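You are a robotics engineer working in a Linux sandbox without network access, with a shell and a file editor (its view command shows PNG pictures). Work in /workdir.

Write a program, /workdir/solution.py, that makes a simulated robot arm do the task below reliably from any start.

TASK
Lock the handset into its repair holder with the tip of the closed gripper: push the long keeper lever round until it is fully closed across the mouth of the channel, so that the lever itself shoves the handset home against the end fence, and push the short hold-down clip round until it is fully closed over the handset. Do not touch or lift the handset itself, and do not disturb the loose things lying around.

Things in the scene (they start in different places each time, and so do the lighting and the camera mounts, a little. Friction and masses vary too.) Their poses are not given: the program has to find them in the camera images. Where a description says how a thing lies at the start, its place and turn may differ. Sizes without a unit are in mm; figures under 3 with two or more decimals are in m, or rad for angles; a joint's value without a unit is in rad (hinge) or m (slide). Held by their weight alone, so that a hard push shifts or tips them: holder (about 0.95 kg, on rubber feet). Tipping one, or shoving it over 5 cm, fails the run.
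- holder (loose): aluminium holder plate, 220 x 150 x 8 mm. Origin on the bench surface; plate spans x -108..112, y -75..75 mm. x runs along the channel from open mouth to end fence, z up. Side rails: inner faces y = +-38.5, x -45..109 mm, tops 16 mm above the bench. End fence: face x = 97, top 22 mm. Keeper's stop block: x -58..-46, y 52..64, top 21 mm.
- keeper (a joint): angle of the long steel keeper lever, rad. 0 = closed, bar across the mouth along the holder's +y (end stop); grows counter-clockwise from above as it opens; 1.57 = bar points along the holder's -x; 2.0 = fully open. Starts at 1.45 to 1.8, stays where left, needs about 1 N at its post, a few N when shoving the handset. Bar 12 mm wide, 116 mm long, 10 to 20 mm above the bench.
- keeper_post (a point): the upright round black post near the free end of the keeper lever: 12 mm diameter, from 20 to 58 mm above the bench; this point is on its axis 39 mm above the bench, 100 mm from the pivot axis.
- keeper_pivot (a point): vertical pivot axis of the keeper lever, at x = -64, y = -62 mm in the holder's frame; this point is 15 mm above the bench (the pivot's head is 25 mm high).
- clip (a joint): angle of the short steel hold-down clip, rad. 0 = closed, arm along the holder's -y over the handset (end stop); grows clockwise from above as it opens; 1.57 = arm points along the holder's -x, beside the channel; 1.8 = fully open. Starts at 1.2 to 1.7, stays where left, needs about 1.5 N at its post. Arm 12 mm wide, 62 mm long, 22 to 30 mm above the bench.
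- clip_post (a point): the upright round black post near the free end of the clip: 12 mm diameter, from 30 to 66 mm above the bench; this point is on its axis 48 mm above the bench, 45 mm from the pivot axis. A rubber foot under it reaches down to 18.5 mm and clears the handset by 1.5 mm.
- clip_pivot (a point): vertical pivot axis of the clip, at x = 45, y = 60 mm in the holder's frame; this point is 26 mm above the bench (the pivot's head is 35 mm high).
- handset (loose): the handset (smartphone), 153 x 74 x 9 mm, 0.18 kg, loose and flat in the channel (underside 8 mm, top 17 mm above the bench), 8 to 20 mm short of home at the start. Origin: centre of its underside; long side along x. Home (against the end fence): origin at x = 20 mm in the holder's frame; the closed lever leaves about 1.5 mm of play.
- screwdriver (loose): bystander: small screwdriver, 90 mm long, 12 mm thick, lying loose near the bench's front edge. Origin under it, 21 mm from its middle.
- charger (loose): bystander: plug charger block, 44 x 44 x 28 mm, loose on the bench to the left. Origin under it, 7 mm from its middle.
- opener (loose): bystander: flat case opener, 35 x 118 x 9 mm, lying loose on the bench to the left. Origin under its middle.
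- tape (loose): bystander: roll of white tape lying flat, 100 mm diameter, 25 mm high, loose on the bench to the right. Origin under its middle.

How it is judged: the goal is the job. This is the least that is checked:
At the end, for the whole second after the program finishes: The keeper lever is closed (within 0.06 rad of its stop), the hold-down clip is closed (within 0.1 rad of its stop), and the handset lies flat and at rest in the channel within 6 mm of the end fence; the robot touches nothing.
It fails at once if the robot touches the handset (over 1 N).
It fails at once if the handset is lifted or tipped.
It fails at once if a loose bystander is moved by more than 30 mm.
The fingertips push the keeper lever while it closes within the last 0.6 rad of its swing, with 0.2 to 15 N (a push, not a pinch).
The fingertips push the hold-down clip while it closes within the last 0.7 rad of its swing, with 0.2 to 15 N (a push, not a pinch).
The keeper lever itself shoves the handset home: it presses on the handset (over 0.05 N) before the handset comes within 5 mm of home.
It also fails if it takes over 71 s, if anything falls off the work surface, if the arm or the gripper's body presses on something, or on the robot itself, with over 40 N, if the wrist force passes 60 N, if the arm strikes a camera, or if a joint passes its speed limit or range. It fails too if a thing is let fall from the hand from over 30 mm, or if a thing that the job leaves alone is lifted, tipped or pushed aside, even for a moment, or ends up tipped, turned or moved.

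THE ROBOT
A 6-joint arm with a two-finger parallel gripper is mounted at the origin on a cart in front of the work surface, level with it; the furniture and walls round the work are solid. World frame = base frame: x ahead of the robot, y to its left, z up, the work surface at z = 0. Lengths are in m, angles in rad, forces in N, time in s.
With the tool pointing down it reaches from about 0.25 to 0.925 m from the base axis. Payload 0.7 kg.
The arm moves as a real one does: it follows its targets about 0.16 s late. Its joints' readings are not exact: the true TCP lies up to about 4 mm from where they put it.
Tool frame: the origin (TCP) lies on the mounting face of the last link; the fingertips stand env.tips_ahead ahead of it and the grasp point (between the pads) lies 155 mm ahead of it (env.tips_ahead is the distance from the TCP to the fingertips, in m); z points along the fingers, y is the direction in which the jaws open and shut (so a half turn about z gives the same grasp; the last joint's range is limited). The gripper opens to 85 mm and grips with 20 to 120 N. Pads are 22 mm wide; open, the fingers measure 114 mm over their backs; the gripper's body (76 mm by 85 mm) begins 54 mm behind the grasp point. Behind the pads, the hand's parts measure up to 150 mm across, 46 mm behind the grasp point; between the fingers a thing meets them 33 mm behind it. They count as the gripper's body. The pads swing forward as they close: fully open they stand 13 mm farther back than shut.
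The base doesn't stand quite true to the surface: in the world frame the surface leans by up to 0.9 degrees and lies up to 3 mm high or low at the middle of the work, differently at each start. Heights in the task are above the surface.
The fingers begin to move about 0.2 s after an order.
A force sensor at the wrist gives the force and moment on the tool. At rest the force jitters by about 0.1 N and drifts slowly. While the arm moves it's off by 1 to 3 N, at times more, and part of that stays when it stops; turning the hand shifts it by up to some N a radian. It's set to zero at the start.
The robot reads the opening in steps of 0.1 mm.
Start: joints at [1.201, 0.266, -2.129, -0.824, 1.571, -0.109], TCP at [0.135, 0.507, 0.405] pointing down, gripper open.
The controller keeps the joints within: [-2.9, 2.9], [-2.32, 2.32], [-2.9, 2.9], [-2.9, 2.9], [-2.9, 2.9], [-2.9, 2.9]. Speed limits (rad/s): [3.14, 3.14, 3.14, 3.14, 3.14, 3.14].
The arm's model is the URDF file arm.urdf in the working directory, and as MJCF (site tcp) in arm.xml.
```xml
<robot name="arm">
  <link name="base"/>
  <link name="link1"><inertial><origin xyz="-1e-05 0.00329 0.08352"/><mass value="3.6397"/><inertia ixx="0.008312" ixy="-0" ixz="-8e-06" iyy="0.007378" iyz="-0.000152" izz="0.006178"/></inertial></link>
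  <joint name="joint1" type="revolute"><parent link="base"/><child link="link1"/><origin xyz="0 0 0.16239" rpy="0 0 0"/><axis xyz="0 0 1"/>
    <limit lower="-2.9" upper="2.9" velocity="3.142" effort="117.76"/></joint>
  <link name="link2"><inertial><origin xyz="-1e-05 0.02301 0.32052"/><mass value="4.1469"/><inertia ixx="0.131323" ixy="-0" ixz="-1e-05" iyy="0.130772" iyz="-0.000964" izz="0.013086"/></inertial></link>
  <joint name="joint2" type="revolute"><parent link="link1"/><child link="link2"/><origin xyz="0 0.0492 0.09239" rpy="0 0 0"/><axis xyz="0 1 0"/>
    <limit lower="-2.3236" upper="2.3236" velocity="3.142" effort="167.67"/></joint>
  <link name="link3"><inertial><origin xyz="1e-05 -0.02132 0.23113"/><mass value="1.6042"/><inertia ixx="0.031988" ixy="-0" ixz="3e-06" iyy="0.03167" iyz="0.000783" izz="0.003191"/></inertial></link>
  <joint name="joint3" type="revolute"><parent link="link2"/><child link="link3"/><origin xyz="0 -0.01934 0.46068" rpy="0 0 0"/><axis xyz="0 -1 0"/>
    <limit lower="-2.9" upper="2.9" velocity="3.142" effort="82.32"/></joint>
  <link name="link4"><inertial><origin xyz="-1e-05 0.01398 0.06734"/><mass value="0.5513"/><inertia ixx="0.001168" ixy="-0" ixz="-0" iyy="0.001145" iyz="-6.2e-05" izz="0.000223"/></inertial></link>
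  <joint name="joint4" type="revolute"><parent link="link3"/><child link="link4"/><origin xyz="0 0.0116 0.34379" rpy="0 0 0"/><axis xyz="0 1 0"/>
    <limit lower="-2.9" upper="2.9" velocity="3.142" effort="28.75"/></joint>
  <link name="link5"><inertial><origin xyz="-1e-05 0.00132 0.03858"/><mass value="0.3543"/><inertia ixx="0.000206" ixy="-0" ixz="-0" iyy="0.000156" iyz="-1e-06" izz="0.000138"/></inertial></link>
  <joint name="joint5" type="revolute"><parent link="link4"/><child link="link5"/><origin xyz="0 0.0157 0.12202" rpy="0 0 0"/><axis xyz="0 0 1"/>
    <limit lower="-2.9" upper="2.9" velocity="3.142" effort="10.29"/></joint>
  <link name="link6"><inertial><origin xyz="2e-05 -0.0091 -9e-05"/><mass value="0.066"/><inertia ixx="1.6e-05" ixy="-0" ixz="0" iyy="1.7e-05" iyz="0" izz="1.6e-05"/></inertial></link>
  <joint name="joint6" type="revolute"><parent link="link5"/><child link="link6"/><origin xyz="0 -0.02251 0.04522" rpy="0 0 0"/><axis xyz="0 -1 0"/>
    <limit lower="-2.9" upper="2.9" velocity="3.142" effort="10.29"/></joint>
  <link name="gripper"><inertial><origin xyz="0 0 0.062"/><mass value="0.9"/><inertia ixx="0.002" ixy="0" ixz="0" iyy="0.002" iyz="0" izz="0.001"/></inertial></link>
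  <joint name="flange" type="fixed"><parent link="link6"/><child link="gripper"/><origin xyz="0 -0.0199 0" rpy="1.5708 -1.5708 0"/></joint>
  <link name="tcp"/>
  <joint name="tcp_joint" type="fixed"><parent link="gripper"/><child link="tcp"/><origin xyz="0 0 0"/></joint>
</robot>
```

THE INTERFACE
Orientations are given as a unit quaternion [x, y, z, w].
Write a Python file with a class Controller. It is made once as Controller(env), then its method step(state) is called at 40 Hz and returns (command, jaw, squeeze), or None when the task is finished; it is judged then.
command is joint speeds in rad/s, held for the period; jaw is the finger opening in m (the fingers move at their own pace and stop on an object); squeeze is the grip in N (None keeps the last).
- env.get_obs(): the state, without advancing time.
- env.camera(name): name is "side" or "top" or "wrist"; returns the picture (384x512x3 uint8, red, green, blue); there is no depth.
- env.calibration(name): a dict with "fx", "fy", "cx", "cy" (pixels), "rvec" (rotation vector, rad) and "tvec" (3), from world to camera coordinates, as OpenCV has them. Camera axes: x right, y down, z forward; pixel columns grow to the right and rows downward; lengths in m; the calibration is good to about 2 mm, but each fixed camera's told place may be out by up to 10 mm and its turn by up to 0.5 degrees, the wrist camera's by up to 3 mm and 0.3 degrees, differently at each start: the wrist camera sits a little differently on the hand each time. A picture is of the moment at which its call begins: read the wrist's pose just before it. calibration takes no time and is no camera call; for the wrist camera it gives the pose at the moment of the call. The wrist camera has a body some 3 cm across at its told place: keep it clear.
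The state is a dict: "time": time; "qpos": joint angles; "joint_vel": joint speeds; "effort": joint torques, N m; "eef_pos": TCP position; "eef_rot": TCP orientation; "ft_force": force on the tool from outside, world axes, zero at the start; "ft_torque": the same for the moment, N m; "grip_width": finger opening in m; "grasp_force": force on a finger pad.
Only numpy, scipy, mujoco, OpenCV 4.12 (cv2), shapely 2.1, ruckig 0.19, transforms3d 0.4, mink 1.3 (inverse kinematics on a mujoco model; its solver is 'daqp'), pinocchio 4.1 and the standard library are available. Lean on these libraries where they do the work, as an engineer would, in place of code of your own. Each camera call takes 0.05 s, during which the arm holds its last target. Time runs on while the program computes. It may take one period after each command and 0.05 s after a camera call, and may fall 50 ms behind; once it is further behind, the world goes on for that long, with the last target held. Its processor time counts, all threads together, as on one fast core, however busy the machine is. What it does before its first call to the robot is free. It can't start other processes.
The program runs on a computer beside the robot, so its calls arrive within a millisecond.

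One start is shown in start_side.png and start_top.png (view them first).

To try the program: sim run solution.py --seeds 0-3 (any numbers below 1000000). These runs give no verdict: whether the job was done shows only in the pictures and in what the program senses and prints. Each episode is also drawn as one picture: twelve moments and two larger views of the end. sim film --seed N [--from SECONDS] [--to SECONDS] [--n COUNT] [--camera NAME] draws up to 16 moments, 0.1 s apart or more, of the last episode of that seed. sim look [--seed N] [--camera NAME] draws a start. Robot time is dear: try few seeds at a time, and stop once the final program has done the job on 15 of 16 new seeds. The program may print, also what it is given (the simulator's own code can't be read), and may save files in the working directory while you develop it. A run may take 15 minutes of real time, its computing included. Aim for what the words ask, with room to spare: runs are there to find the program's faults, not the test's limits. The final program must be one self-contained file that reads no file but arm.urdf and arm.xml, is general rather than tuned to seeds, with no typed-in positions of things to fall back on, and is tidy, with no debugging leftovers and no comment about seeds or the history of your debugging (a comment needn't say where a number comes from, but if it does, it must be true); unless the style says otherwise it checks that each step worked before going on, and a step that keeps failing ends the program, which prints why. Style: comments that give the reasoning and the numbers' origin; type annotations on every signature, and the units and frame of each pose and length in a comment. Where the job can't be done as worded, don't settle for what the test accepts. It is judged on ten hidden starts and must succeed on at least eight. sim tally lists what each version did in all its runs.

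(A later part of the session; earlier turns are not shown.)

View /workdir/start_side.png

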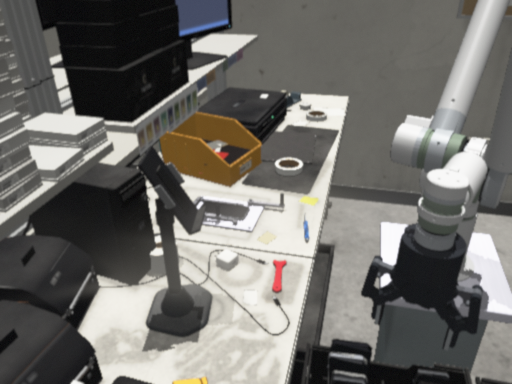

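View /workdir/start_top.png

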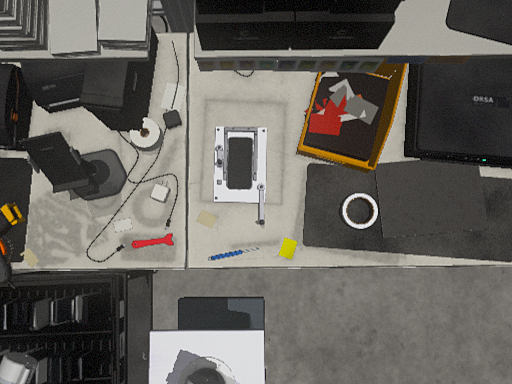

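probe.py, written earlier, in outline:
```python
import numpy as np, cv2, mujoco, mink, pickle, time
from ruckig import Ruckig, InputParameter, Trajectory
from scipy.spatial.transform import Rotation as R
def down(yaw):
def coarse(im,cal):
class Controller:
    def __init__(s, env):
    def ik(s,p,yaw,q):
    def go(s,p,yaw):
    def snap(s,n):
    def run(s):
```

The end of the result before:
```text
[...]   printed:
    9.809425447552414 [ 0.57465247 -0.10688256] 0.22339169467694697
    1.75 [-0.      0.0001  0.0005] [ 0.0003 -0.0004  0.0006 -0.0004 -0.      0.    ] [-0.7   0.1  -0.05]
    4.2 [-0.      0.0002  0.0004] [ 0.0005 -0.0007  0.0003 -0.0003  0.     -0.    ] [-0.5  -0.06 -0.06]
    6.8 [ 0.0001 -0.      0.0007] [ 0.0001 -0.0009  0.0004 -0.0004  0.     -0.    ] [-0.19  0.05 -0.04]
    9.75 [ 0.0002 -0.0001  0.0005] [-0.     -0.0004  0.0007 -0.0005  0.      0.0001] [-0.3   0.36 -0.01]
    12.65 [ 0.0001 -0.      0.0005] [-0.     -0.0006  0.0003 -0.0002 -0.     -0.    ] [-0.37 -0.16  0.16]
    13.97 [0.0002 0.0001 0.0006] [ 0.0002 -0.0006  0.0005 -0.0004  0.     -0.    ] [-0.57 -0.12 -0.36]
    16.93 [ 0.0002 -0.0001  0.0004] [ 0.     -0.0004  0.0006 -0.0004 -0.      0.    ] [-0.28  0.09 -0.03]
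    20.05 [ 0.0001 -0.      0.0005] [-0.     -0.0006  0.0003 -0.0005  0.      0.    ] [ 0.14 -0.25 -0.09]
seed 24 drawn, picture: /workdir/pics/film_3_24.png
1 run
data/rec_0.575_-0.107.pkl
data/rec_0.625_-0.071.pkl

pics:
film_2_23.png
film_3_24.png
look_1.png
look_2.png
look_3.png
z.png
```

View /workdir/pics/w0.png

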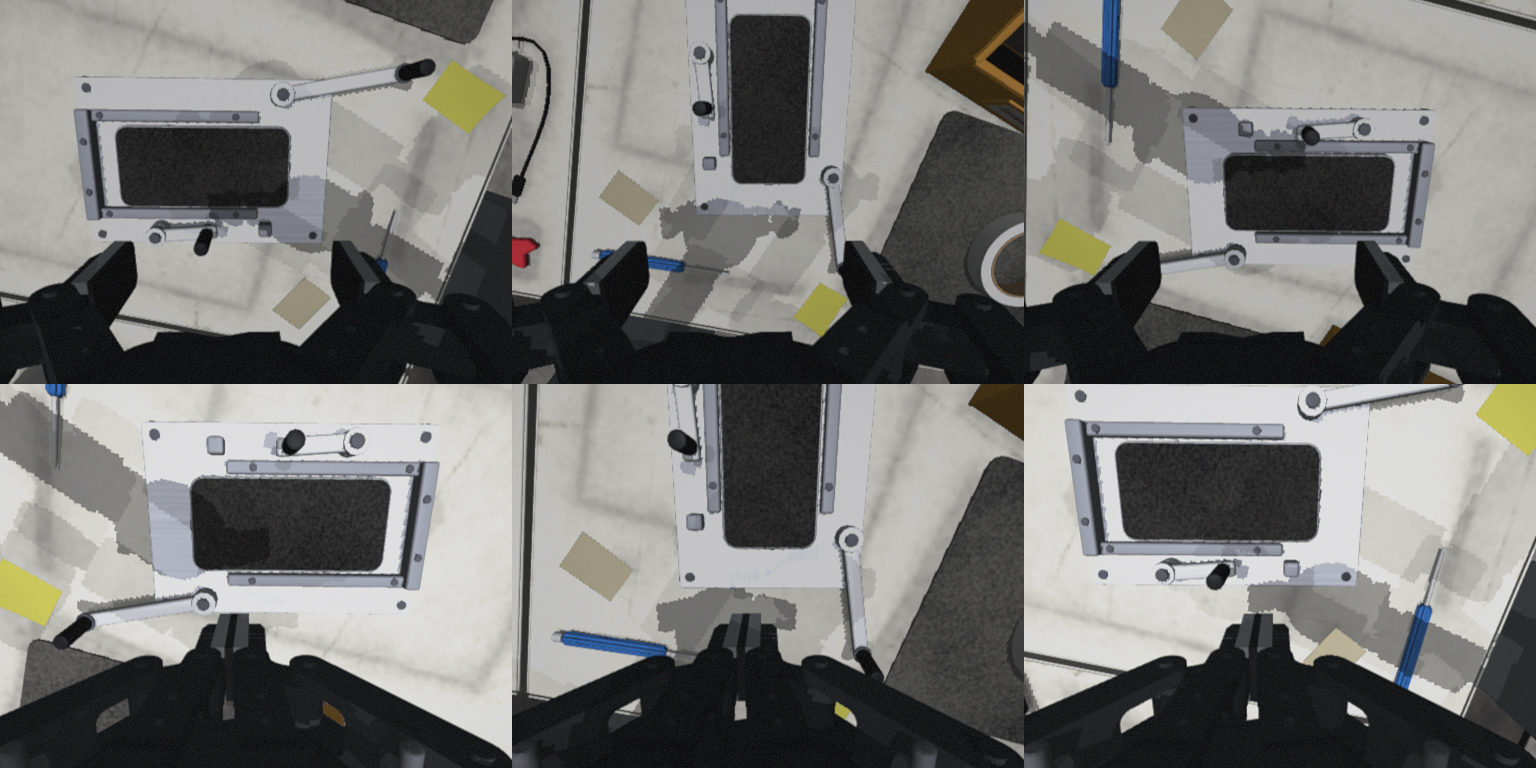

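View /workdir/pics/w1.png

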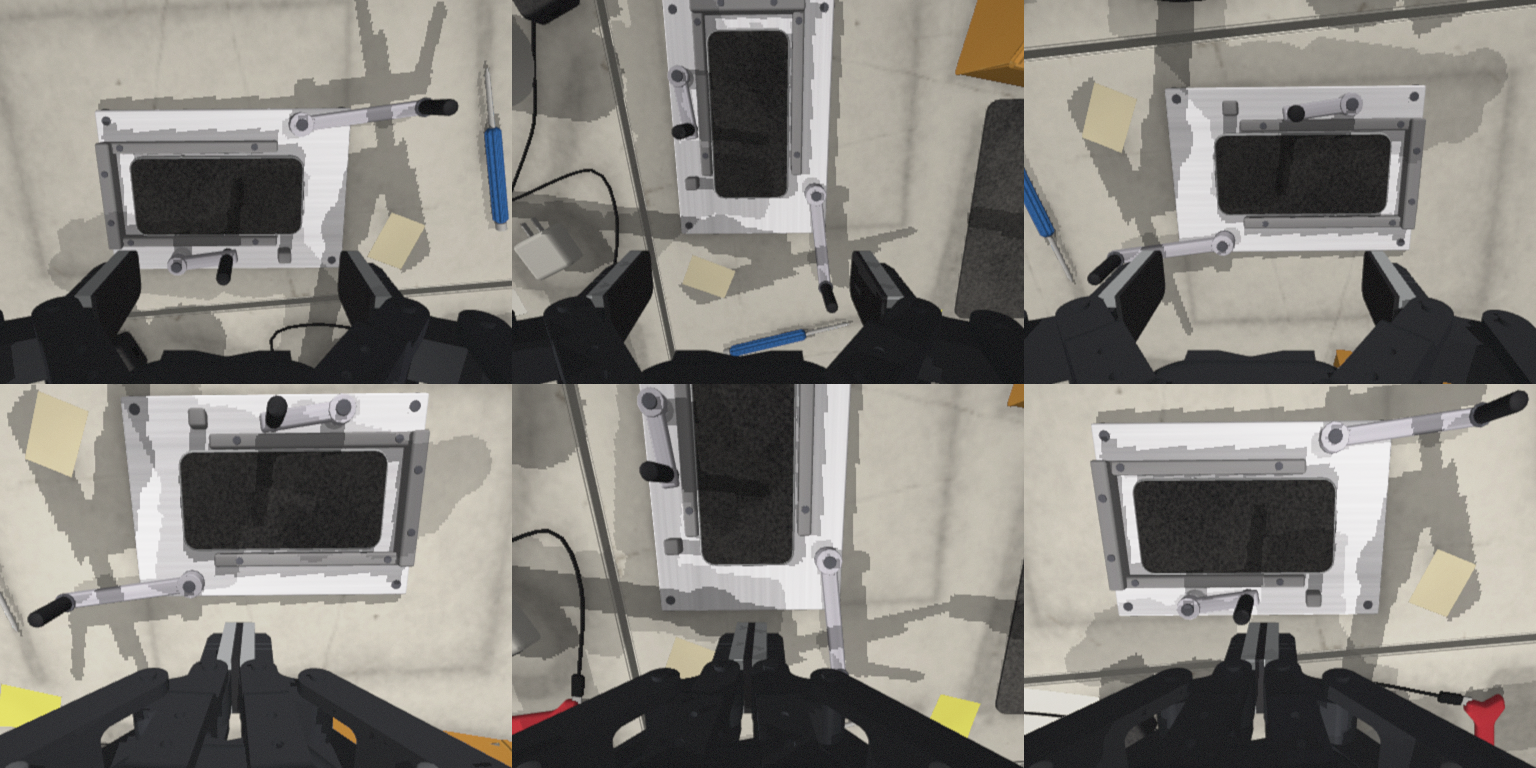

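```bash
cd /workdir; cat > r.py <<'E'
import pickle,glob,cv2,numpy as np
from scipy.spatial.transform import Rotation as R
from probe import coarse
rec=pickle.load(open('data/rec_0.575_-0.107.pkl','rb'))
e,c,yaw=coarse(rec[0][3],rec[0][2])
w=[r for r in rec if r[0]=='wrist']
out=[]
for k in (0,3):
    cal,im=w[k][2],w[k][3]
    X,Y=np.meshgrid(np.arange(-200,130,.25),np.arange(100,-100,-.25))
    P=np.c_[X.ravel(),Y.ravel(),np.full(X.size,14)]/1000@R.from_euler('z',yaw).as_matrix().T+np.r_[c,0]
    Q=P@R.from_rotvec(cal['rvec']).as_matrix().T+cal['tvec']
    u=(Q[:,0]/Q[:,2]*cal['fx']+cal['cx']).reshape(X.shape).astype('f4');v=(Q[:,1]/Q[:,2]*cal['fy']+cal['cy']).reshape(X.shape).astype('f4')
    out.append(cv2.remap(im[...,::-1],u,v,cv2.INTER_CUBIC))
cv2.imwrite('pics/z.png',np.vstack(out))
rec=pickle.load(open('data/rec_0.625_-0.071.pkl','rb'))
s=[r for r in rec if r[0]=='side'][0][3]; w=[r for r in rec if r[0]=='wrist']
f=lambda a:(255*(a/255.)**.5).astype('u1')[...,::-1]
cv2.imwrite('pics/z2.png',np.hstack([cv2.resize(f(w[3][3][220:380,160:320]),None,fx=5,fy=5,interpolation=cv2.INTER_CUBIC),cv2.resize(f(s[60:220,170:330]),None,fx=5,fy=5,interpolation=cv2.INTER_CUBIC)]))
print(w[3][1]['grip_width'],w[3][2])
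E
python3 r.py
```

View /workdir/pics/z.png

View /workdir/pics/z2.png

```text
0.0 {'fx': 328.16532348205703, 'fy': 328.16532348205703, 'cx': 254.65338007321859, 'cy': 195.99456582023623, 'rvec': array([-2.87024548,  0.14900438,  0.01979299]), 'tvec': array([-0.60798622, -0.06075427,  0.26217852])}
```

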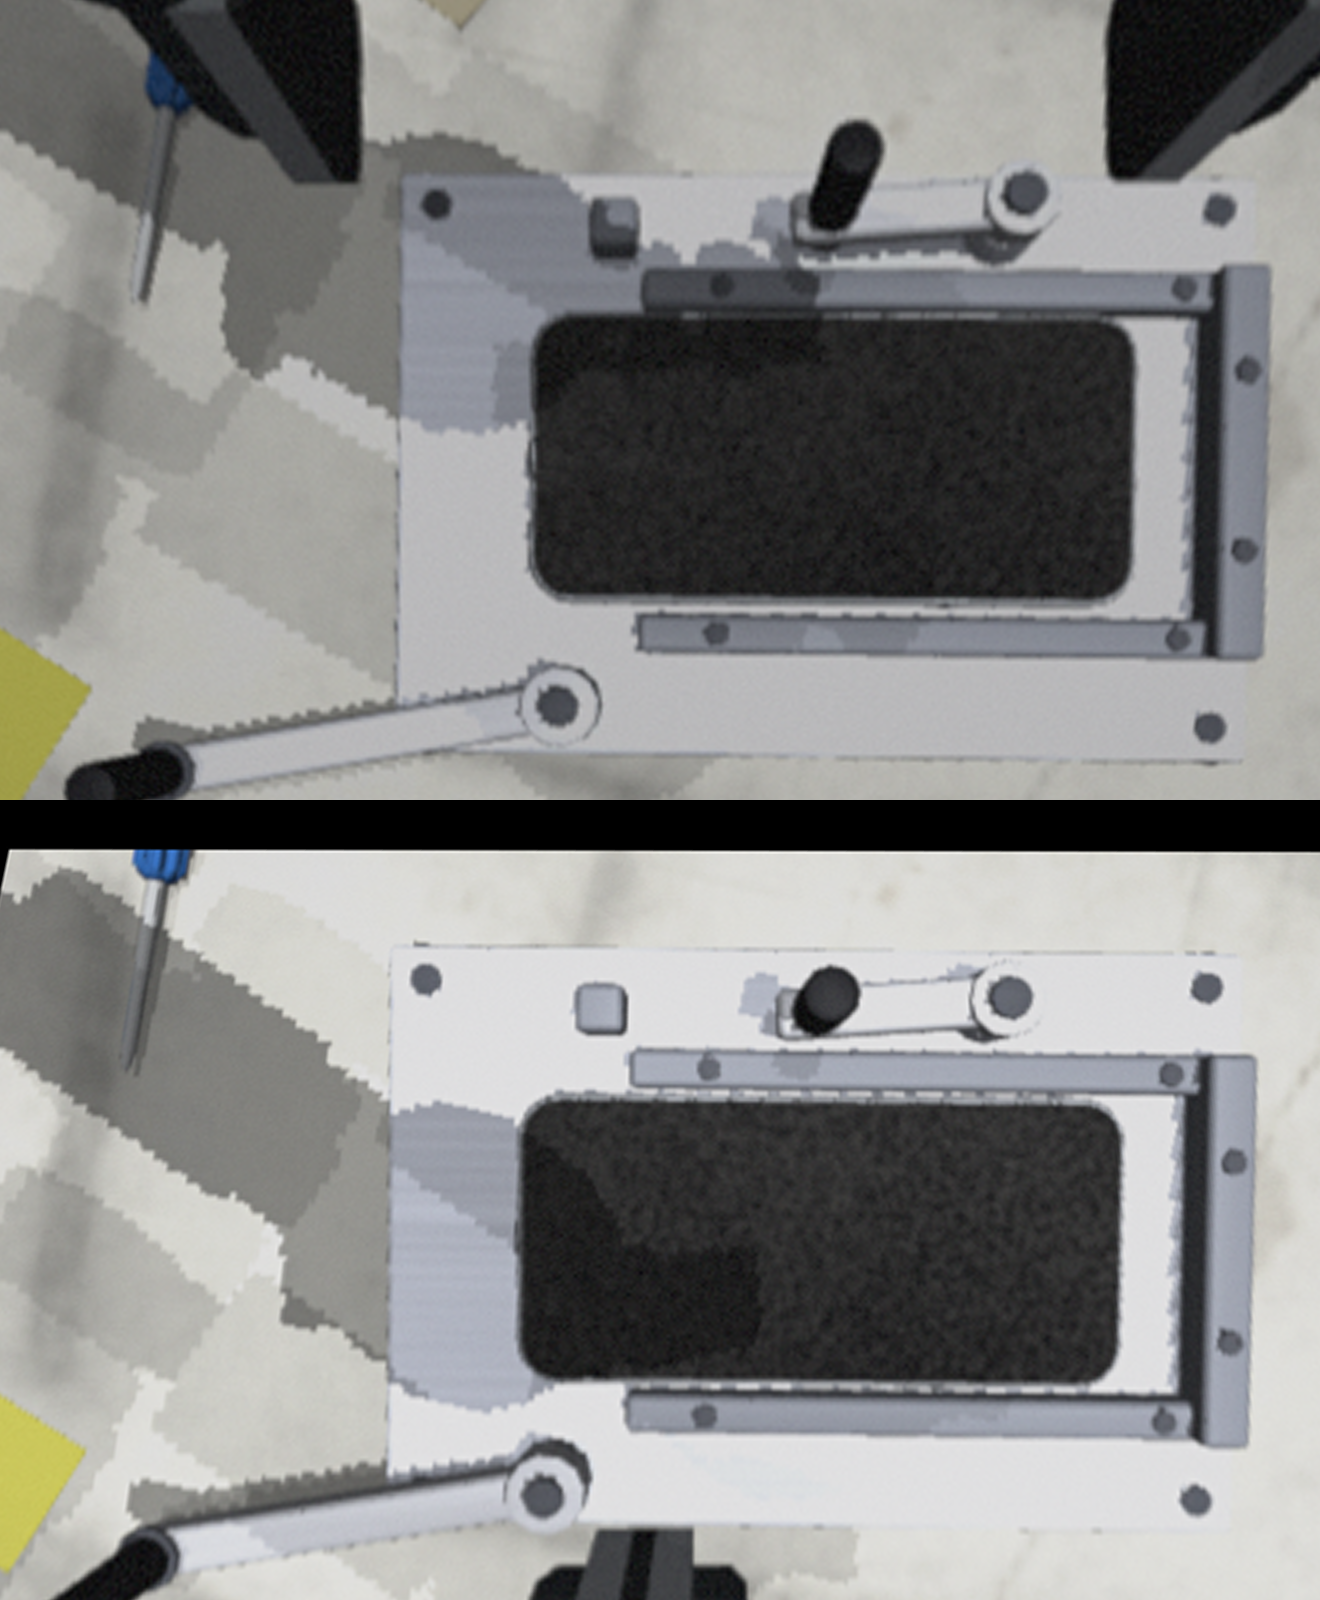

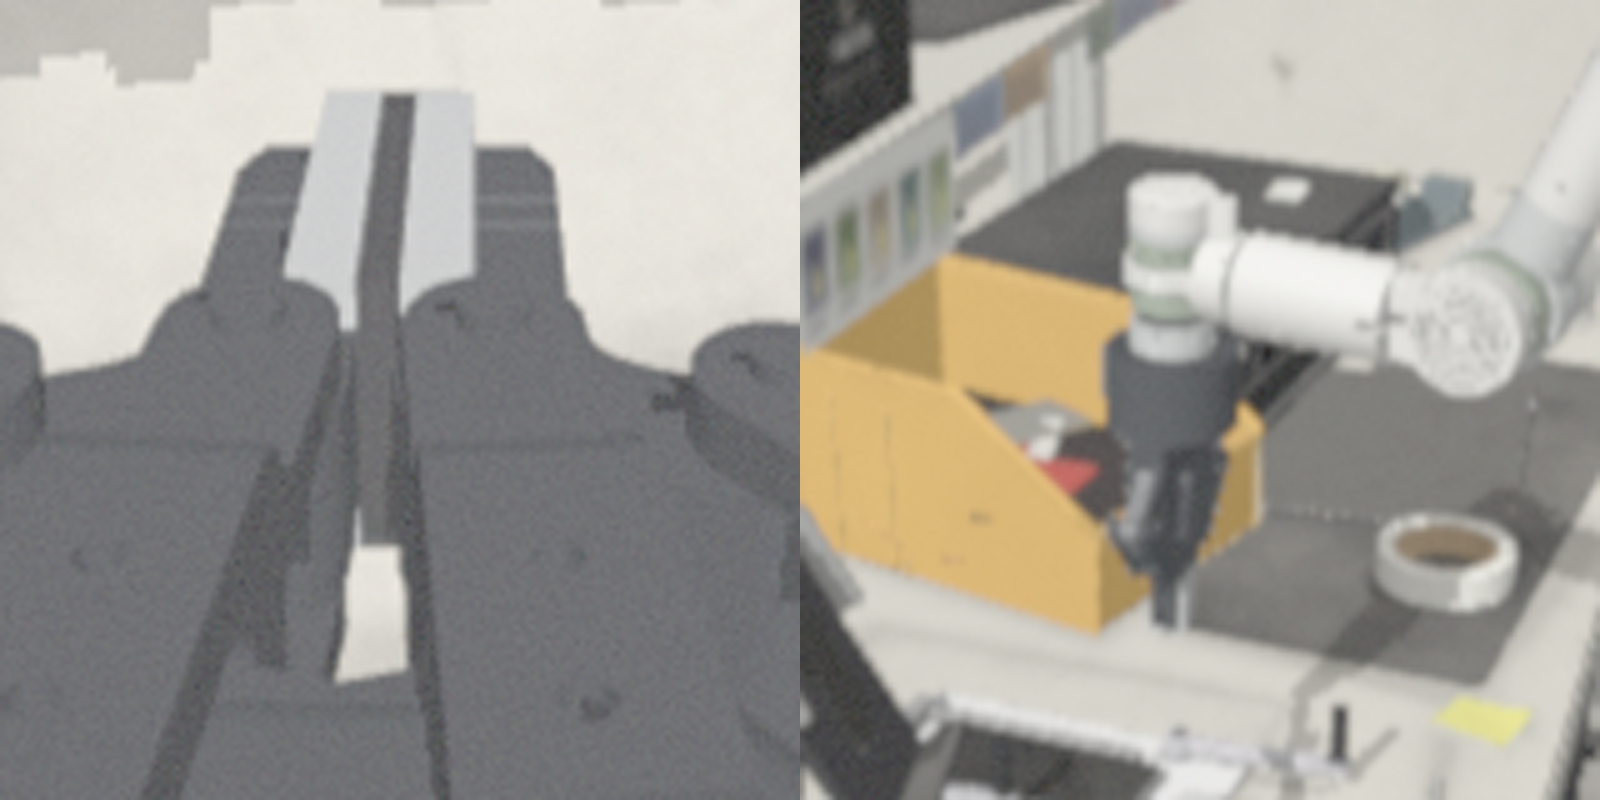

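```bash
cd /workdir; cat > solution.py <<'E'
"""Lock a handset into its repair holder by pushing the keeper and the clip shut.

1. The top camera finds the dark handset, which places the holder roughly.
2. Two wrist pictures, half a turn apart, place the holder by its screw heads and
   give the levers' angles.
3. The closed fingertips push each lever's post round its pivot, feeling for the
   end stop: first the keeper, which shoves the handset home, then the clip.
4. After each push a wrist picture checks the result, and the push is repeated if needed.

Units: m, rad, s, N. Frames: "world" is the robot's base frame; "holder" has its origin
on the bench under the plate, x along the channel towards the end fence, z up; "camera"
is OpenCV's. A pose is a 4x4 matrix that takes points from the named frame to the world.
"""
from __future__ import annotations

from collections import deque
from dataclasses import dataclass
from typing import Any, Generator

import cv2
import mink
import mujoco
import numpy as np
from ruckig import InputParameter, Ruckig, Trajectory
from scipy.optimize import least_squares
from scipy.spatial.transform import Rotation

Array = np.ndarray
Motion = Generator[Array, None, Any]  # yields one joint target (rad) per control period

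PERIOD = 1 / 40  # s


class StepFailed(Exception):
    """A step that could not be done; the message says why."""


# ---------------------------------------------------------------------------- the holder

@dataclass(frozen=True)
class Lever:
    """A lever with an upright post. Lengths in m, in the holder frame; angles in rad."""

    name: str
    pivot: tuple[float, float]
    closed_heading: float  # direction from the pivot to the post when closed
    opening_sense: int  # +1 if it opens counter-clockwise, seen from above
    fully_open: float
    radius: float  # from the pivot to the post
    bar_top: float  # height of the bar's top, where the post begins
    post_top: float
    push_height: float  # of the fingertips
    closed_within: float  # largest angle accepted as closed

    def heading(self, angle: float) -> float:
        """Direction (rad, holder frame) from the pivot to the post at a lever angle."""
        return self.closed_heading + self.opening_sense * angle

    def push_heading(self, angle: float) -> float:
        """Direction (rad, holder frame) in which the post moves as the lever closes."""
        return self.heading(angle) - self.opening_sense * np.pi / 2

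    def point(self, angle: float, along: float, height: float) -> Array:
        """Point (m, holder frame) over the bar's centre line, `along` m from the pivot."""
        return np.array([*self.pivot, height]) + along * level(self.heading(angle))


# Dimensions from the task. The fingertips pass some 15 mm over each bar, which leaves
# 21 mm or more of the post to push on and keeps them far above the handset's 17 mm.
# "Closed" is half of the task's tolerance, to leave room for the measurement's error.
KEEPER = Lever("keeper", (-0.064, -0.062), np.pi / 2, +1, 2.0, 0.100, 0.020, 0.058, 0.036, 0.03)
CLIP = Lever("clip", (0.045, 0.060), -np.pi / 2, -1, 1.8, 0.045, 0.030, 0.066, 0.045, 0.05)
POST_RADIUS = 0.006
BAR_HALF_WIDTH = 0.006
HANDSET_LENGTH, HANDSET_WIDTH, HANDSET_TOP = 0.153, 0.074, 0.017
FENCE_X = 0.097  # holder frame
HOME_WITHIN = 0.0045  # the closed keeper leaves about 2 mm; the task allows 6 mm

# Dark screw heads on the holder: x, y, z (holder frame) and radius, in m. The pivots'
# x and y are the task's; the rest was surveyed from wrist pictures.
SCREWS = 1e-3 * np.array([
    [-64.0, -62.0, 25.0, 5.0], [45.0, 60.0, 35.0, 5.0],  # pivots
    [-99.0, 66.0, 9.0, 4.0], [103.0, 66.0, 9.0, 4.0], [103.0, -66.0, 9.0, 4.0],  # plate
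    [-25.0, 43.5, 17.0, 3.0], [-25.0, -43.5, 17.0, 3.0],  # rails, mouth end
    [94.0, 43.5, 17.0, 3.0], [94.0, -43.5, 17.0, 3.0],  # rails, fence end
    [103.0, 22.0, 23.0, 3.0], [103.0, -22.0, 23.0, 3.0],  # fence
])


# ------------------------------------------------------------------------------ geometry

def level(heading: float) -> Array:
    """Horizontal unit vector at `heading` rad from the x axis."""
    return np.array([np.cos(heading), np.sin(heading), 0.0])


def make_pose(position: Array, rotvec: Array) -> Array:
    """4x4 pose from a position (m) and a rotation vector (rad)."""
    pose = np.eye(4)
    pose[:3, :3] = Rotation.from_rotvec(rotvec).as_matrix()
    pose[:3, 3] = position
    return pose


def transform(pose: Array, points: Array) -> Array:
    """Apply a pose to points (..., 3), in m."""
    return points @ pose[:3, :3].T + pose[:3, 3]


def yaw_of(pose: Array) -> float:
    """Heading (rad) of a pose's x axis about the vertical."""
    return float(np.arctan2(pose[1, 0], pose[0, 0]))


# -------------------------------------------------------------------------------- vision

@dataclass
class View:
    """A picture and the camera that took it."""

    grey: Array  # float32, 0..255
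    focal: Array  # fx, fy in pixels
    centre: Array  # cx, cy in pixels
    camera: Array  # the camera's pose in the world

    def project(self, points: Array, correction: Array | None = None) -> Array:
        """Pixels of world points (m); `correction` is a pose in the camera's own frame."""
        camera = self.camera if correction is None else self.camera @ correction
        local = transform(np.linalg.inv(camera), points)
        return local[..., :2] / local[..., 2:] * self.focal + self.centre

    def on_plane(self, pixels: Array, height: float) -> Array:
        """World points (m) where the rays of pixels (n, 2) meet the plane z = height."""
        rays = np.c_[(pixels - self.centre) / self.focal, np.ones(len(pixels))]
        rays = rays @ self.camera[:3, :3].T
        return self.camera[:3, 3] + rays * (height - self.camera[2, 3]) / rays[:, 2:]

    def shade(self, points: Array) -> Array:
        """Log brightness at world points (rows, columns, 3), in m.

        Shadows multiply the brightness, so differences of logs hardly depend on them.
        The offset tames the noise in black. Beyond the picture's edge the border repeats.
        """
        pixels = self.project(points).astype(np.float32)
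        grey = cv2.remap(self.grey, pixels, None, cv2.INTER_LINEAR, borderMode=cv2.BORDER_REPLICATE)
        return np.log(grey + 10)


def rough_holder_pose(view: View) -> Array:
    """The holder's pose from the top picture, by the dark rectangle of the handset."""
    best_misfit, best_box = np.inf, None
    for threshold in range(40, 150, 10):  # the lighting varies, so try many grey levels
        dark = (view.grey < threshold).astype(np.uint8)
        # Opening with 7 pixels (20 mm) cuts off rails, posts and their thin shadows.
        dark = cv2.morphologyEx(dark, cv2.MORPH_OPEN, np.ones((7, 7), np.uint8))
        for contour in cv2.findContours(dark, cv2.RETR_LIST, cv2.CHAIN_APPROX_SIMPLE)[0]:
            outline = view.on_plane(contour[:, 0], HANDSET_TOP)[:, :2].astype(np.float32)
            centre, (length, width), degrees = cv2.minAreaRect(outline)
            if length < width:
                length, width, degrees = width, length, degrees + 90
            area = cv2.contourArea(outline) / (HANDSET_LENGTH * HANDSET_WIDTH)
            misfit = abs(length / HANDSET_LENGTH - 1) + abs(width / HANDSET_WIDTH - 1) + abs(area - 1)
            if misfit < best_misfit:
                best_misfit, best_box = misfit, (np.array([*centre, 0.0]), np.radians(degrees))
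    if best_misfit > 0.5:
        raise StepFailed("the top camera shows nothing shaped like the handset")
    centre, yaw = best_box
    # The mouth is taken to be the end nearer the robot; the screws confirm that later.
    yaw = (yaw + np.pi / 2) % np.pi - np.pi / 2
    # The handset starts 8 to 20 mm short of x = 20 mm, so about 6 mm from the origin.
    return make_pose(centre - 0.006 * level(yaw), np.array([0.0, 0.0, yaw]))


def screw_likeness(view: View, holder: Array, screw: Array, reach: float, cell: float) -> Array:
    """Correlation with a dark disc, on a grid of `cell` m within `reach` m of a screw.

    Rows run along the holder's y and columns along its x; the middle is the expected place.
    """
    half_disc = round((screw[3] + 0.002) / cell)  # the head and 2 mm of what it sits on
    half = half_disc + round(reach / cell)
    x, y = np.meshgrid(*2 * [cell * np.arange(-half, half + 1)])
    patch = view.shade(transform(holder, screw[:3] + np.dstack([x, y, np.zeros_like(x)])))
    middle = slice(half - half_disc, half + half_disc + 1)
    disc = np.tanh((np.hypot(x, y)[middle, middle] - screw[3]) / 0.001)  # edge blurred by a pixel
    return cv2.matchTemplate(patch, disc.astype(np.float32), cv2.TM_CCOEFF_NORMED)


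def peak_offset(scores: Array, cell: float) -> Array:
    """Offset (m, holder frame) of a likeness grid's peak from its middle."""
    row, column = np.unravel_index(np.argmax(scores), scores.shape)
    return cell * np.array([column - scores.shape[1] // 2, row - scores.shape[0] // 2, 0.0])


def align_screw_pattern(view: View, guess: Array) -> Array:
    """Slide and turn a guess of the holder's pose until the whole screw pattern matches."""
    reach, cell = 0.040, 0.001  # the top camera's errors add up to about 22 mm at the bench
    best_score, best_pose = -np.inf, guess
    for turn in np.linspace(-0.09, 0.09, 13):
        turned = guess @ make_pose(np.zeros(3), np.array([0.0, 0.0, turn]))
        # Dilating forgives the 2 mm by which an unknown height stretches the pattern.
        votes = sum(cv2.dilate(screw_likeness(view, turned, screw, reach, cell), np.ones((3, 3)))
                    .clip(0) ** 2 for screw in SCREWS)
        votes = cv2.GaussianBlur(votes, (0, 0), 1.0)
        if votes.max() > best_score:
            best_score = votes.max()
            best_pose = turned @ make_pose(peak_offset(votes, cell), np.zeros(3))
    return best_pose


def find_screws(view: View, guess: Array) -> tuple[Array, Array]:
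    """The screws that show clearly: their places (m, holder frame) and their pixels."""
    holder = align_screw_pattern(view, guess)
    reach, cell = 0.005, 0.00025
    places, pixels = [], []
    for screw in SCREWS:
        likeness = screw_likeness(view, holder, screw, reach, cell)
        if likeness.max() > 0.6:
            places.append(screw[:3])
            pixels.append(view.project(transform(holder, screw[:3] + peak_offset(likeness, cell))))
    if len(places) < 6:
        raise StepFailed(f"only {len(places)} of the holder's screws show in the wrist picture")
    return np.array(places), np.array(pixels)


def fit_holder(views: list[View], guess: Array) -> tuple[Array, Array]:
    """The holder's pose, and a correction to the wrist camera's pose in its own frame.

    An error in the camera's mount turns with the hand and the holder does not, so views
    half a turn apart separate the two. With a single view the correction stays near none.
    """
    sightings = [find_screws(view, guess) for view in views]
    # Expected sizes of the unknowns: the holder's shift and turn (its lean is under
    # 0.9 degrees), then the mount's (under 3 mm and 0.3 degrees).
    spread = np.array([0.03, 0.03, 0.01, 0.01, 0.01, 0.1] + 3 * [0.002] + 3 * [0.003])
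    pixel_noise = 0.4

    def poses(unknowns: Array) -> tuple[Array, Array]:
        step = unknowns * spread
        return guess @ make_pose(step[:3], step[3:6]), make_pose(step[6:9], step[9:])

    def pixel_errors(unknowns: Array) -> list[Array]:
        holder, correction = poses(unknowns)
        return [view.project(transform(holder, places), correction) - pixels
                for view, (places, pixels) in zip(views, sightings)]

    def residuals(unknowns: Array) -> Array:
        return np.r_[np.concatenate(pixel_errors(unknowns)).ravel() / pixel_noise, unknowns]

    # The second pass lets go of any shadow that was taken for a screw.
    unknowns = least_squares(residuals, np.zeros(12), loss="soft_l1").x
    unknowns = least_squares(residuals, unknowns, loss="cauchy", f_scale=2.0).x
    for errors in pixel_errors(unknowns):
        if np.sum(np.linalg.norm(errors, axis=1) < 1.5) < 6:
            raise StepFailed("the screws in the wrist picture do not fit the holder")
    return poses(unknowns)


def edge_contrast(view: View, holder: Array, points: Array, outward: Array) -> Array:
    """How much brighter it is just outside than just inside edge points (m, holder frame)."""
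    step = 0.001 * outward  # about a pixel
    return view.shade(transform(holder, points + step)) - view.shade(transform(holder, points - step))


def lever_likeness(view: View, holder: Array, lever: Lever, angles: Array) -> Array:
    """For each lever angle (rad), how well the lever's outline matches the picture, 0 to 2.

    The black post shows against light things and the steel bar against dark ones, so
    one of them always does. Contrasts are capped so that no single edge decides.
    """
    cap = 0.5
    headings = lever.heading(angles)[:, None, None]
    along = np.concatenate([np.cos(headings), np.sin(headings), 0 * headings], axis=2)
    up = np.array([0.0, 0.0, 1.0])
    base = np.array([*lever.pivot, lever.bar_top])

    # The bar's two top edges, between the pivot's head and the post.
    across = np.cross(up, along)
    centre_line = base + along * np.linspace(0.013, lever.radius - 0.009, 24)[:, None]
    bar = [np.abs(edge_contrast(view, holder, centre_line + BAR_HALF_WIDTH * side, side))
           for side in (across, -across)]

    # The post's silhouette: two flanks, and the half of the top rim away from the camera.
    foot = base + lever.radius * along
    away = (foot - transform(np.linalg.inv(holder), view.camera[:3, 3])) * [1, 1, 0]
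    away /= np.linalg.norm(away, axis=2, keepdims=True)
    aside = np.cross(up, away)
    height = lever.post_top - lever.bar_top
    axis = foot + up * np.linspace(0.004, height, 12)[:, None]
    post = [edge_contrast(view, holder, axis + POST_RADIUS * side, side) for side in (aside, -aside)]
    arc = np.linspace(0, np.pi, 12)[:, None]
    rim = aside * np.cos(arc) + away * np.sin(arc)
    post.append(edge_contrast(view, holder, foot + up * height + POST_RADIUS * rim, rim))

    return sum(np.hstack(edges).clip(-cap, cap).mean(axis=1) for edges in (bar, post)) / cap


def lever_angle(views: list[View], holder: Array, lever: Lever) -> float:
    """The lever's angle (rad). The search runs past the stops so that it can't favour them."""
    angles = np.arange(-0.15, lever.fully_open + 0.1, 0.004)
    likeness = np.mean([lever_likeness(view, holder, lever, angles) for view in views], axis=0)
    if likeness.max() < 0.6:
        raise StepFailed(f"the {lever.name} does not show in the wrist picture")
    return float(angles[np.argmax(likeness)])


def handset_gap(view: View, holder: Array) -> float:
    """Gap (m) between the handset and the end fence.

    It is found from the handset's other end, as the fence's dark face can hide the gap.
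    """
    gaps = np.arange(-0.004, 0.030, 0.00025)
    y, x = np.meshgrid(np.linspace(-0.025, 0.025, 26), FENCE_X - HANDSET_LENGTH - gaps)
    edge = np.dstack([x, y, np.full_like(x, HANDSET_TOP)])
    contrast = edge_contrast(view, holder, edge, level(np.pi)).mean(axis=1)
    if contrast.max() < 0.3:
        raise StepFailed("the handset's end does not show in the wrist picture")
    return float(gaps[np.argmax(contrast)])


# -------------------------------------------------------------------------------- motion

def profile(start: Array, goal: Array, speed: Array, acceleration: Array) -> list[Array]:
    """Jerk-limited move from rest to rest, sampled once a period (the arguments' units)."""
    request = InputParameter(len(start))
    request.current_position, request.target_position = start, goal
    request.max_velocity, request.max_acceleration = speed, acceleration
    request.max_jerk = 8 * np.asarray(acceleration)  # full acceleration after 1/8 s
    trajectory = Trajectory(len(start))
    Ruckig(len(start)).calculate(request, trajectory)
    times = np.arange(PERIOD, trajectory.duration + PERIOD, PERIOD).clip(max=trajectory.duration)
    return [np.array(trajectory.at_time(time)[0]) for time in times]


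class Kinematics:
    """Kinematics of the hand pointing straight down.

    A hand pose is (x, y, z, yaw): the fingertips in m and the heading of the tool's x axis
    (the camera's side) in rad, in the world frame.
    """

    def __init__(self, tips_ahead: float) -> None:
        self.tips_ahead = tips_ahead  # m from the TCP to the fingertips
        self.configuration = mink.Configuration(mujoco.MjModel.from_xml_path("arm.xml"))
        self.task = mink.FrameTask("tcp", "site", position_cost=1.0, orientation_cost=1.0)

    def hand(self, joints: Array) -> Array:
        """The hand pose at joint angles (rad)."""
        self.configuration.update(joints)
        tcp = self.configuration.get_transform_frame_to_world("tcp", "site").as_matrix()
        return np.r_[transform(tcp, np.array([0.0, 0.0, self.tips_ahead])), yaw_of(tcp)]

    def joints(self, hand: Array, near: Array) -> Array:
        """Joint angles (rad) close to `near` that give a hand pose."""
        # Half a turn about the level axis at yaw / 2 points z down and x along yaw.
        tcp = make_pose(hand[:3] + [0.0, 0.0, self.tips_ahead], np.pi * level(hand[3] / 2))
        self.task.set_target(mink.SE3.from_matrix(tcp))
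        self.configuration.update(near)
        for _ in range(20):
            if np.linalg.norm(self.task.compute_error(self.configuration)) < 1e-6:
                return self.configuration.q.copy()
            velocity = mink.solve_ik(self.configuration, [self.task], 1.0, "daqp", damping=1e-8)
            self.configuration.integrate_inplace(velocity, 1.0)
        raise StepFailed(f"the hand can't reach {np.round(hand, 3)}")


# ------------------------------------------------------------------------------- the job

# Fingertip heights, in m over the bench.
VIEW_HEIGHT = 0.19  # the whole holder fits in the wrist picture above the fingers
HOVER_HEIGHT = 0.09  # 24 mm over the taller post
VIEW_AIM = np.array([-0.035, -0.008, 0.0])  # middle of holder and open keeper, holder frame
VIEW_AHEAD = 0.050  # m from the tool's axis to the middle of what the fingers leave in view
SWING_RADIUS = 0.36  # m from the base axis: the hand swings round in front of the bench's clutter

PAD_HALF_WIDTH = 0.011  # m from the tool's axis to the pads' edges, which do the pushing
STAND_OFF = 0.010  # m between pads and post on the way down and up
SWEEP_SPEED = 0.035  # m/s at the post
SHOVE_SPEED = 0.018  # m/s at the post over the last part of the swing
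SHOVE_ANGLE = 0.8  # rad; a handset 20 mm short meets the keeper at about 0.6 rad
CREEP_ZONE = 0.004  # m before and after the expected stop, within which it is felt for
CREEP_SPEED = 0.002  # m/s; the arm's 0.16 s lag then overruns by only 0.3 mm
STOP_RISE = 2.5  # N above the sliding force that marks the stop
FORCE_LIMIT = 10.0  # N; a push may take 15 N, and the moving sensor errs by up to 3 N
TRIES = 3
TIME_LIMIT = 71.0  # s


class Controller:
    """Runs the job as a generator of joint targets and turns them into joint speeds."""

    def __init__(self, env: Any) -> None:
        self.kinematics = Kinematics(env.tips_ahead)
        self.env = env
        self.state: dict[str, Any] = env.get_obs()
        self.target: Array = np.array(self.state["qpos"])  # joint angles last ordered
        self.forces: deque[Array] = deque(maxlen=3)  # latest wrist forces, N, world frame
        self.holder: Array = np.eye(4)  # the holder's pose, once seen
        self.mount: Array = np.eye(4)  # true wrist camera pose in its told frame
        self.angles: dict[Lever, float] = {}  # the levers' angles as last seen
        self.job: Motion = self.run()

    def step(self, state: dict[str, Any]) -> tuple[Array, float, float] | None:
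        """One control period: joint speeds (rad/s), jaw (m; always shut) and squeeze (N)."""
        self.state = state
        self.forces.append(np.array(state["ft_force"]))
        target = next(self.job, None)
        if target is None:
            return None
        speeds = (target - self.target) / PERIOD
        self.target = target
        return speeds, 0.0, 40.0

    def run(self) -> Motion:
        """The whole job. Every step leaves the hand clear of the holder, even on failing."""
        try:
            yield from self.approach()
            yield from self.survey()
            yield from self.close(KEEPER)
            yield from self.close(CLIP)
            print("Done: the keeper and the clip are closed and the handset is home.")
        except StepFailed as failure:
            print(f"Stopped: {failure}.")

    # ---- moving

    def wait(self, seconds: float = 0.45) -> Motion:
        """Hold still; by default until the lagging arm has come to rest."""
        for _ in range(round(seconds / PERIOD)):
            yield self.target

    def move(self, goal: Array, speed: float = 0.3) -> Motion:
        """Move straight to a hand pose (world frame) at up to `speed` m/s along each axis."""
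        limits = np.array([speed, speed, speed, 1.7])  # the turn: about half the joint's limit
        for hand in profile(self.kinematics.hand(self.target), goal, limits, 2.5 * limits):
            yield self.kinematics.joints(hand, self.target)

    def hand_at(self, tips: Array, heading: float) -> Array:
        """Hand pose in the world, from fingertips (m) and heading (rad) in the holder frame."""
        return np.r_[transform(self.holder, tips), yaw_of(self.holder) + heading]

    def approach(self) -> Motion:
        """Find the holder roughly, then draw the hand in and swing it round to face it."""
        for tries_left in reversed(range(TRIES)):
            try:
                self.holder = rough_holder_pose(self.picture("top"))
                break
            except StepFailed:
                if not tries_left:
                    raise
        start = self.kinematics.hand(self.target)
        height = np.array([0.0, 0.0, start[2]])
        drawn_in = np.r_[SWING_RADIUS * level(np.arctan2(start[1], start[0])) + height, start[3]]
        yield from self.move(drawn_in)
        bearing = np.arctan2(self.holder[1, 3], self.holder[0, 3])
        # Only the base joint and the last joint need to turn; the rest stay as they are.
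        swung = self.target.copy()
        swing = bearing - np.arctan2(start[1], start[0])
        swung[0] += swing
        swung[5] += start[3] + swing - (yaw_of(self.holder) - np.pi / 2)
        yield from profile(self.target, swung, np.full(6, 1.2), np.full(6, 2.5))
        if self.state["grip_width"] > 0.002:
            raise StepFailed("the gripper did not close")

    # ---- looking

    def picture(self, name: str) -> View:
        """Take a picture with a camera, as its calibration places it."""
        told = self.env.calibration(name)
        grey = cv2.cvtColor(self.env.camera(name), cv2.COLOR_RGB2GRAY).astype(np.float32)
        camera = np.linalg.inv(make_pose(np.ravel(told["tvec"]), np.ravel(told["rvec"])))
        return View(grey, np.array([told["fx"], told["fy"]]), np.array([told["cx"], told["cy"]]), camera)

    def wrist_view(self, heading: float, retry: int) -> Motion:
        """Return a wrist view of the holder with the tool's x at `heading` (holder frame).

        Each retry looks from a little higher and aside, which moves shadows and glare.
        """
        tips = VIEW_AIM - VIEW_AHEAD * level(heading) + [0.015 * retry, 0.0, VIEW_HEIGHT + 0.015 * retry]
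        yield from self.move(self.hand_at(tips, heading))
        yield from self.wait()
        view = self.picture("wrist")
        view.camera = view.camera @ self.mount
        return view

    def look(self, headings: list[float]) -> Motion:
        """Update the holder's pose and the levers' angles; return the handset's gap (m)."""
        for retry in range(TRIES):
            try:
                views = []
                for heading in headings:
                    views.append((yield from self.wrist_view(heading, retry)))
                holder, correction = fit_holder(views, self.holder)
                for view in views:
                    view.camera = view.camera @ correction
                self.angles = {lever: lever_angle(views, holder, lever) for lever in (KEEPER, CLIP)}
                gap = handset_gap(views[-1], holder)
            except StepFailed as failure:
                reason = failure
                continue
            self.holder, self.mount = holder, self.mount @ correction
            print(f"{self.state['time']:4.1f} s: keeper {self.angles[KEEPER]:.3f} rad, "
                  f"clip {self.angles[CLIP]:.3f} rad, handset {1e3 * gap:.1f} mm from the fence")
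            return gap
        raise reason

    def survey(self) -> Motion:
        """Look from both sides, ending with the hand turned as the keeper's push begins."""
        yield from self.look([-np.pi / 2, np.pi / 2])

    # ---- pushing

    def pushing_pose(self, lever: Lever, angle: float, gap: float, height: float) -> Array:
        """Hand pose (world) with the pads' edges `gap` m behind the post at a lever angle.

        The hand turns with the lever, so the pads stay square to the push and don't slide.
        """
        heading = lever.push_heading(angle)
        behind = POST_RADIUS + PAD_HALF_WIDTH + gap
        return self.hand_at(lever.point(angle, lever.radius, height) - behind * level(heading), heading)

    def force(self) -> Array:
        """Wrist force (N, world frame), averaged over the last three periods."""
        return np.mean(self.forces, axis=0)

    def descend(self, goal: Array) -> Motion:
        """Lower the hand to a pose (world); return False if it meets something first."""
        unloaded = self.force()
        for target in self.move(goal, speed=0.05):
            if self.force()[2] - unloaded[2] > FORCE_LIMIT / 2:
                return False
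            yield target
        return True

    def sweep(self, lever: Lever, start: float) -> Motion:
        """Push from a lever angle to the stop; return the angle (rad) at which the hand ends.

        Gives up early if the force gets too high; the next look shows what is left to do.
        """
        unloaded = self.force()
        creep_from = CREEP_ZONE / lever.radius
        angle, speed, sliding = start, 0.0, None
        while angle > -creep_from:
            hand = self.pushing_pose(lever, angle, 0.0, lever.push_height)
            load = self.force() - unloaded
            push = -load @ level(hand[3])
            if np.linalg.norm(load) > FORCE_LIMIT:
                print(f"The {lever.name} resists with {push:.1f} N at {angle:.2f} rad.")
                break
            if angle < creep_from:
                # Comparing with the force while creeping cancels the sensor's drift.
                sliding = push if sliding is None else sliding
                if push > sliding + STOP_RISE:
                    break
            cruise = SWEEP_SPEED if angle > SHOVE_ANGLE else SHOVE_SPEED
            # Slow down in proportion to the way left, so the lag has died out when creeping.
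            wanted = np.clip(2.5 * (angle - creep_from) * lever.radius, CREEP_SPEED, cruise)
            speed += np.clip(wanted - speed, -0.1 * PERIOD, 0.1 * PERIOD)  # 0.1 m/s^2
            angle -= speed * PERIOD / lever.radius
            yield self.kinematics.joints(hand, self.target)
        return angle

    def push(self, lever: Lever) -> Motion:
        """Come down behind the lever's post, push it to the stop, back off and rise."""
        start = self.angles[lever] + STAND_OFF / lever.radius
        above = self.pushing_pose(lever, start, 0.0, HOVER_HEIGHT)
        yield from self.move(above)
        yield from self.wait(0.3)
        if (yield from self.descend(self.pushing_pose(lever, start, 0.0, lever.push_height))):
            yield from self.wait(0.3)
            end = yield from self.sweep(lever, start)
            yield from self.move(self.pushing_pose(lever, end, STAND_OFF, lever.push_height), speed=0.06)
            above = self.pushing_pose(lever, end, STAND_OFF, HOVER_HEIGHT)
        else:
            print(f"The fingers met something on the way down behind the {lever.name}.")
        yield from self.move(above, speed=0.15)

    def close(self, lever: Lever) -> Motion:
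        """Push a lever until a look shows it closed, with the handset home."""
        for _ in range(TRIES):
            yield from self.push(lever)
            # This side leaves the hand turned as the clip's push begins.
            gap = yield from self.look([-np.pi / 2])
            if self.angles[lever] < lever.closed_within:
                if gap > HOME_WITHIN:
                    raise StepFailed(f"the {lever.name} is closed but the handset is not home")
                return
        raise StepFailed(f"the {lever.name} is still {self.angles[lever]:.2f} rad open after {TRIES} pushes")
E
cat > survey.py <<'E'
import pickle,glob,cv2,numpy as np, solution as S
from solution import *
np.set_printoptions(precision=2,suppress=True,linewidth=150)
def mk(c,im): return View(cv2.cvtColor(im,cv2.COLOR_RGB2GRAY).astype('f4'),np.array([c['fx'],c['fy']]),np.array([c['cx'],c['cy']]),np.linalg.inv(make_pose(c['tvec'],c['rvec'])))
if __name__=='__main__':
  obs=[];H=[]
  for j,f in enumerate(sorted(glob.glob('data/rec*.pkl'))):
    rec=pickle.load(open(f,'rb')); g=rough_holder_pose(mk(*rec[0][2:]))
    V=[mk(*r[2:]) for r in rec if r[0]=='wrist']
    for sel in ([0,2],[3,5],[0,1,2,3,5]):
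        vs=[V[i] for i in sel]; h,c=fit_holder(vs,g)
        vs=[View(v.grey,v.focal,v.centre,v.camera@c) for v in vs]
        print(h[:3,3]*1e3,np.degrees(Rotation.from_matrix(h[:3,:3]).as_rotvec()),c[:3,3]*1e3,np.degrees(Rotation.from_matrix(c[:3,:3]).as_rotvec()))
        for L in (KEEPER,CLIP):
            a=np.arange(-.15,2.1,.004); ls=[lever_likeness(v,h,L,a) for v in vs]
            print('  ',L.name,[(round(a[l.argmax()],3),round(float(l.max()),2),round(float(l[abs(a-a[l.argmax()])>.005/L.radius].max()),2)) for l in ls])
        print('  ',[handset_gap(v,h)*1e3 for v in vs])
    H.append(h)
    for v in V:
        try: pl,px=find_screws(v,h)
        except StepFailed as e: print(e); continue
        obs.append((j,v,[int(np.argmin(np.linalg.norm(SCREWS[:,:3]-p,axis=1))) for p in pl],px))
  def res(u):
    P=SCREWS[:,:3]+u[:33].reshape(11,3)*1e-3; r=[]
    for k,(j,v,i,px) in enumerate(obs):
        w=u[33+12*j:45+12*j]*1e-3
        r.append((v.project(transform(H[j]@make_pose(w[:3],w[3:6]),P[i]),make_pose(w[6:9],w[9:]))-px).ravel()/.3)
    D=u[:33].reshape(11,3)
    return np.r_[np.concatenate(r),D[:2,:2].ravel()*20,D[:2,2]*2,(D[3,2]-D[4,2])*10,(D[2,2]-D[4,2])*10,u/20]
  s=least_squares(res,np.zeros(57),loss='soft_l1'); print(SCREWS[:,:3]*1e3+s.x[:33].reshape(11,3)); print(np.median(abs(s.fun[:-67]))*.3,[len(o[2]) for o in obs], s.x[33:])
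E
python3 survey.py
```

```text
[ 580.38 -118.52   -3.81] [ 0.75 -0.48 12.08] [1.06 1.94 0.28] [-0.    0.14  0.02]
   keeper [(np.float64(1.762), 1.33, 0.48), (np.float64(1.774), 0.62, 0.61)]
   clip [(np.float64(1.502), 1.62, 0.66), (np.float64(1.478), 1.59, 0.49)]
   [15.000000000000016, 15.250000000000018]
[ 580.39 -118.64   -3.57] [ 0.38 -0.55 12.03] [0.78 1.89 0.28] [-0.04  0.1   0.02]
   keeper [(np.float64(1.758), 1.58, 0.38), (np.float64(1.762), 0.52, 0.47)]
   clip [(np.float64(1.462), 1.44, 0.74), (np.float64(1.494), 1.62, 0.62)]
   [15.500000000000018, 15.000000000000016]
Traceback (most recent call last):
  File "/workdir/survey.py", line 11, in <module>
    vs=[V[i] for i in sel]; h,c=fit_holder(vs,g)
                                ~~~~~~~~~~^^^^^^
  File "/workdir/solution.py", line 254, in fit_holder
    raise StepFailed("the screws in the wrist picture do not fit the holder")
solution.StepFailed: the screws in the wrist picture do not fit the holder
```

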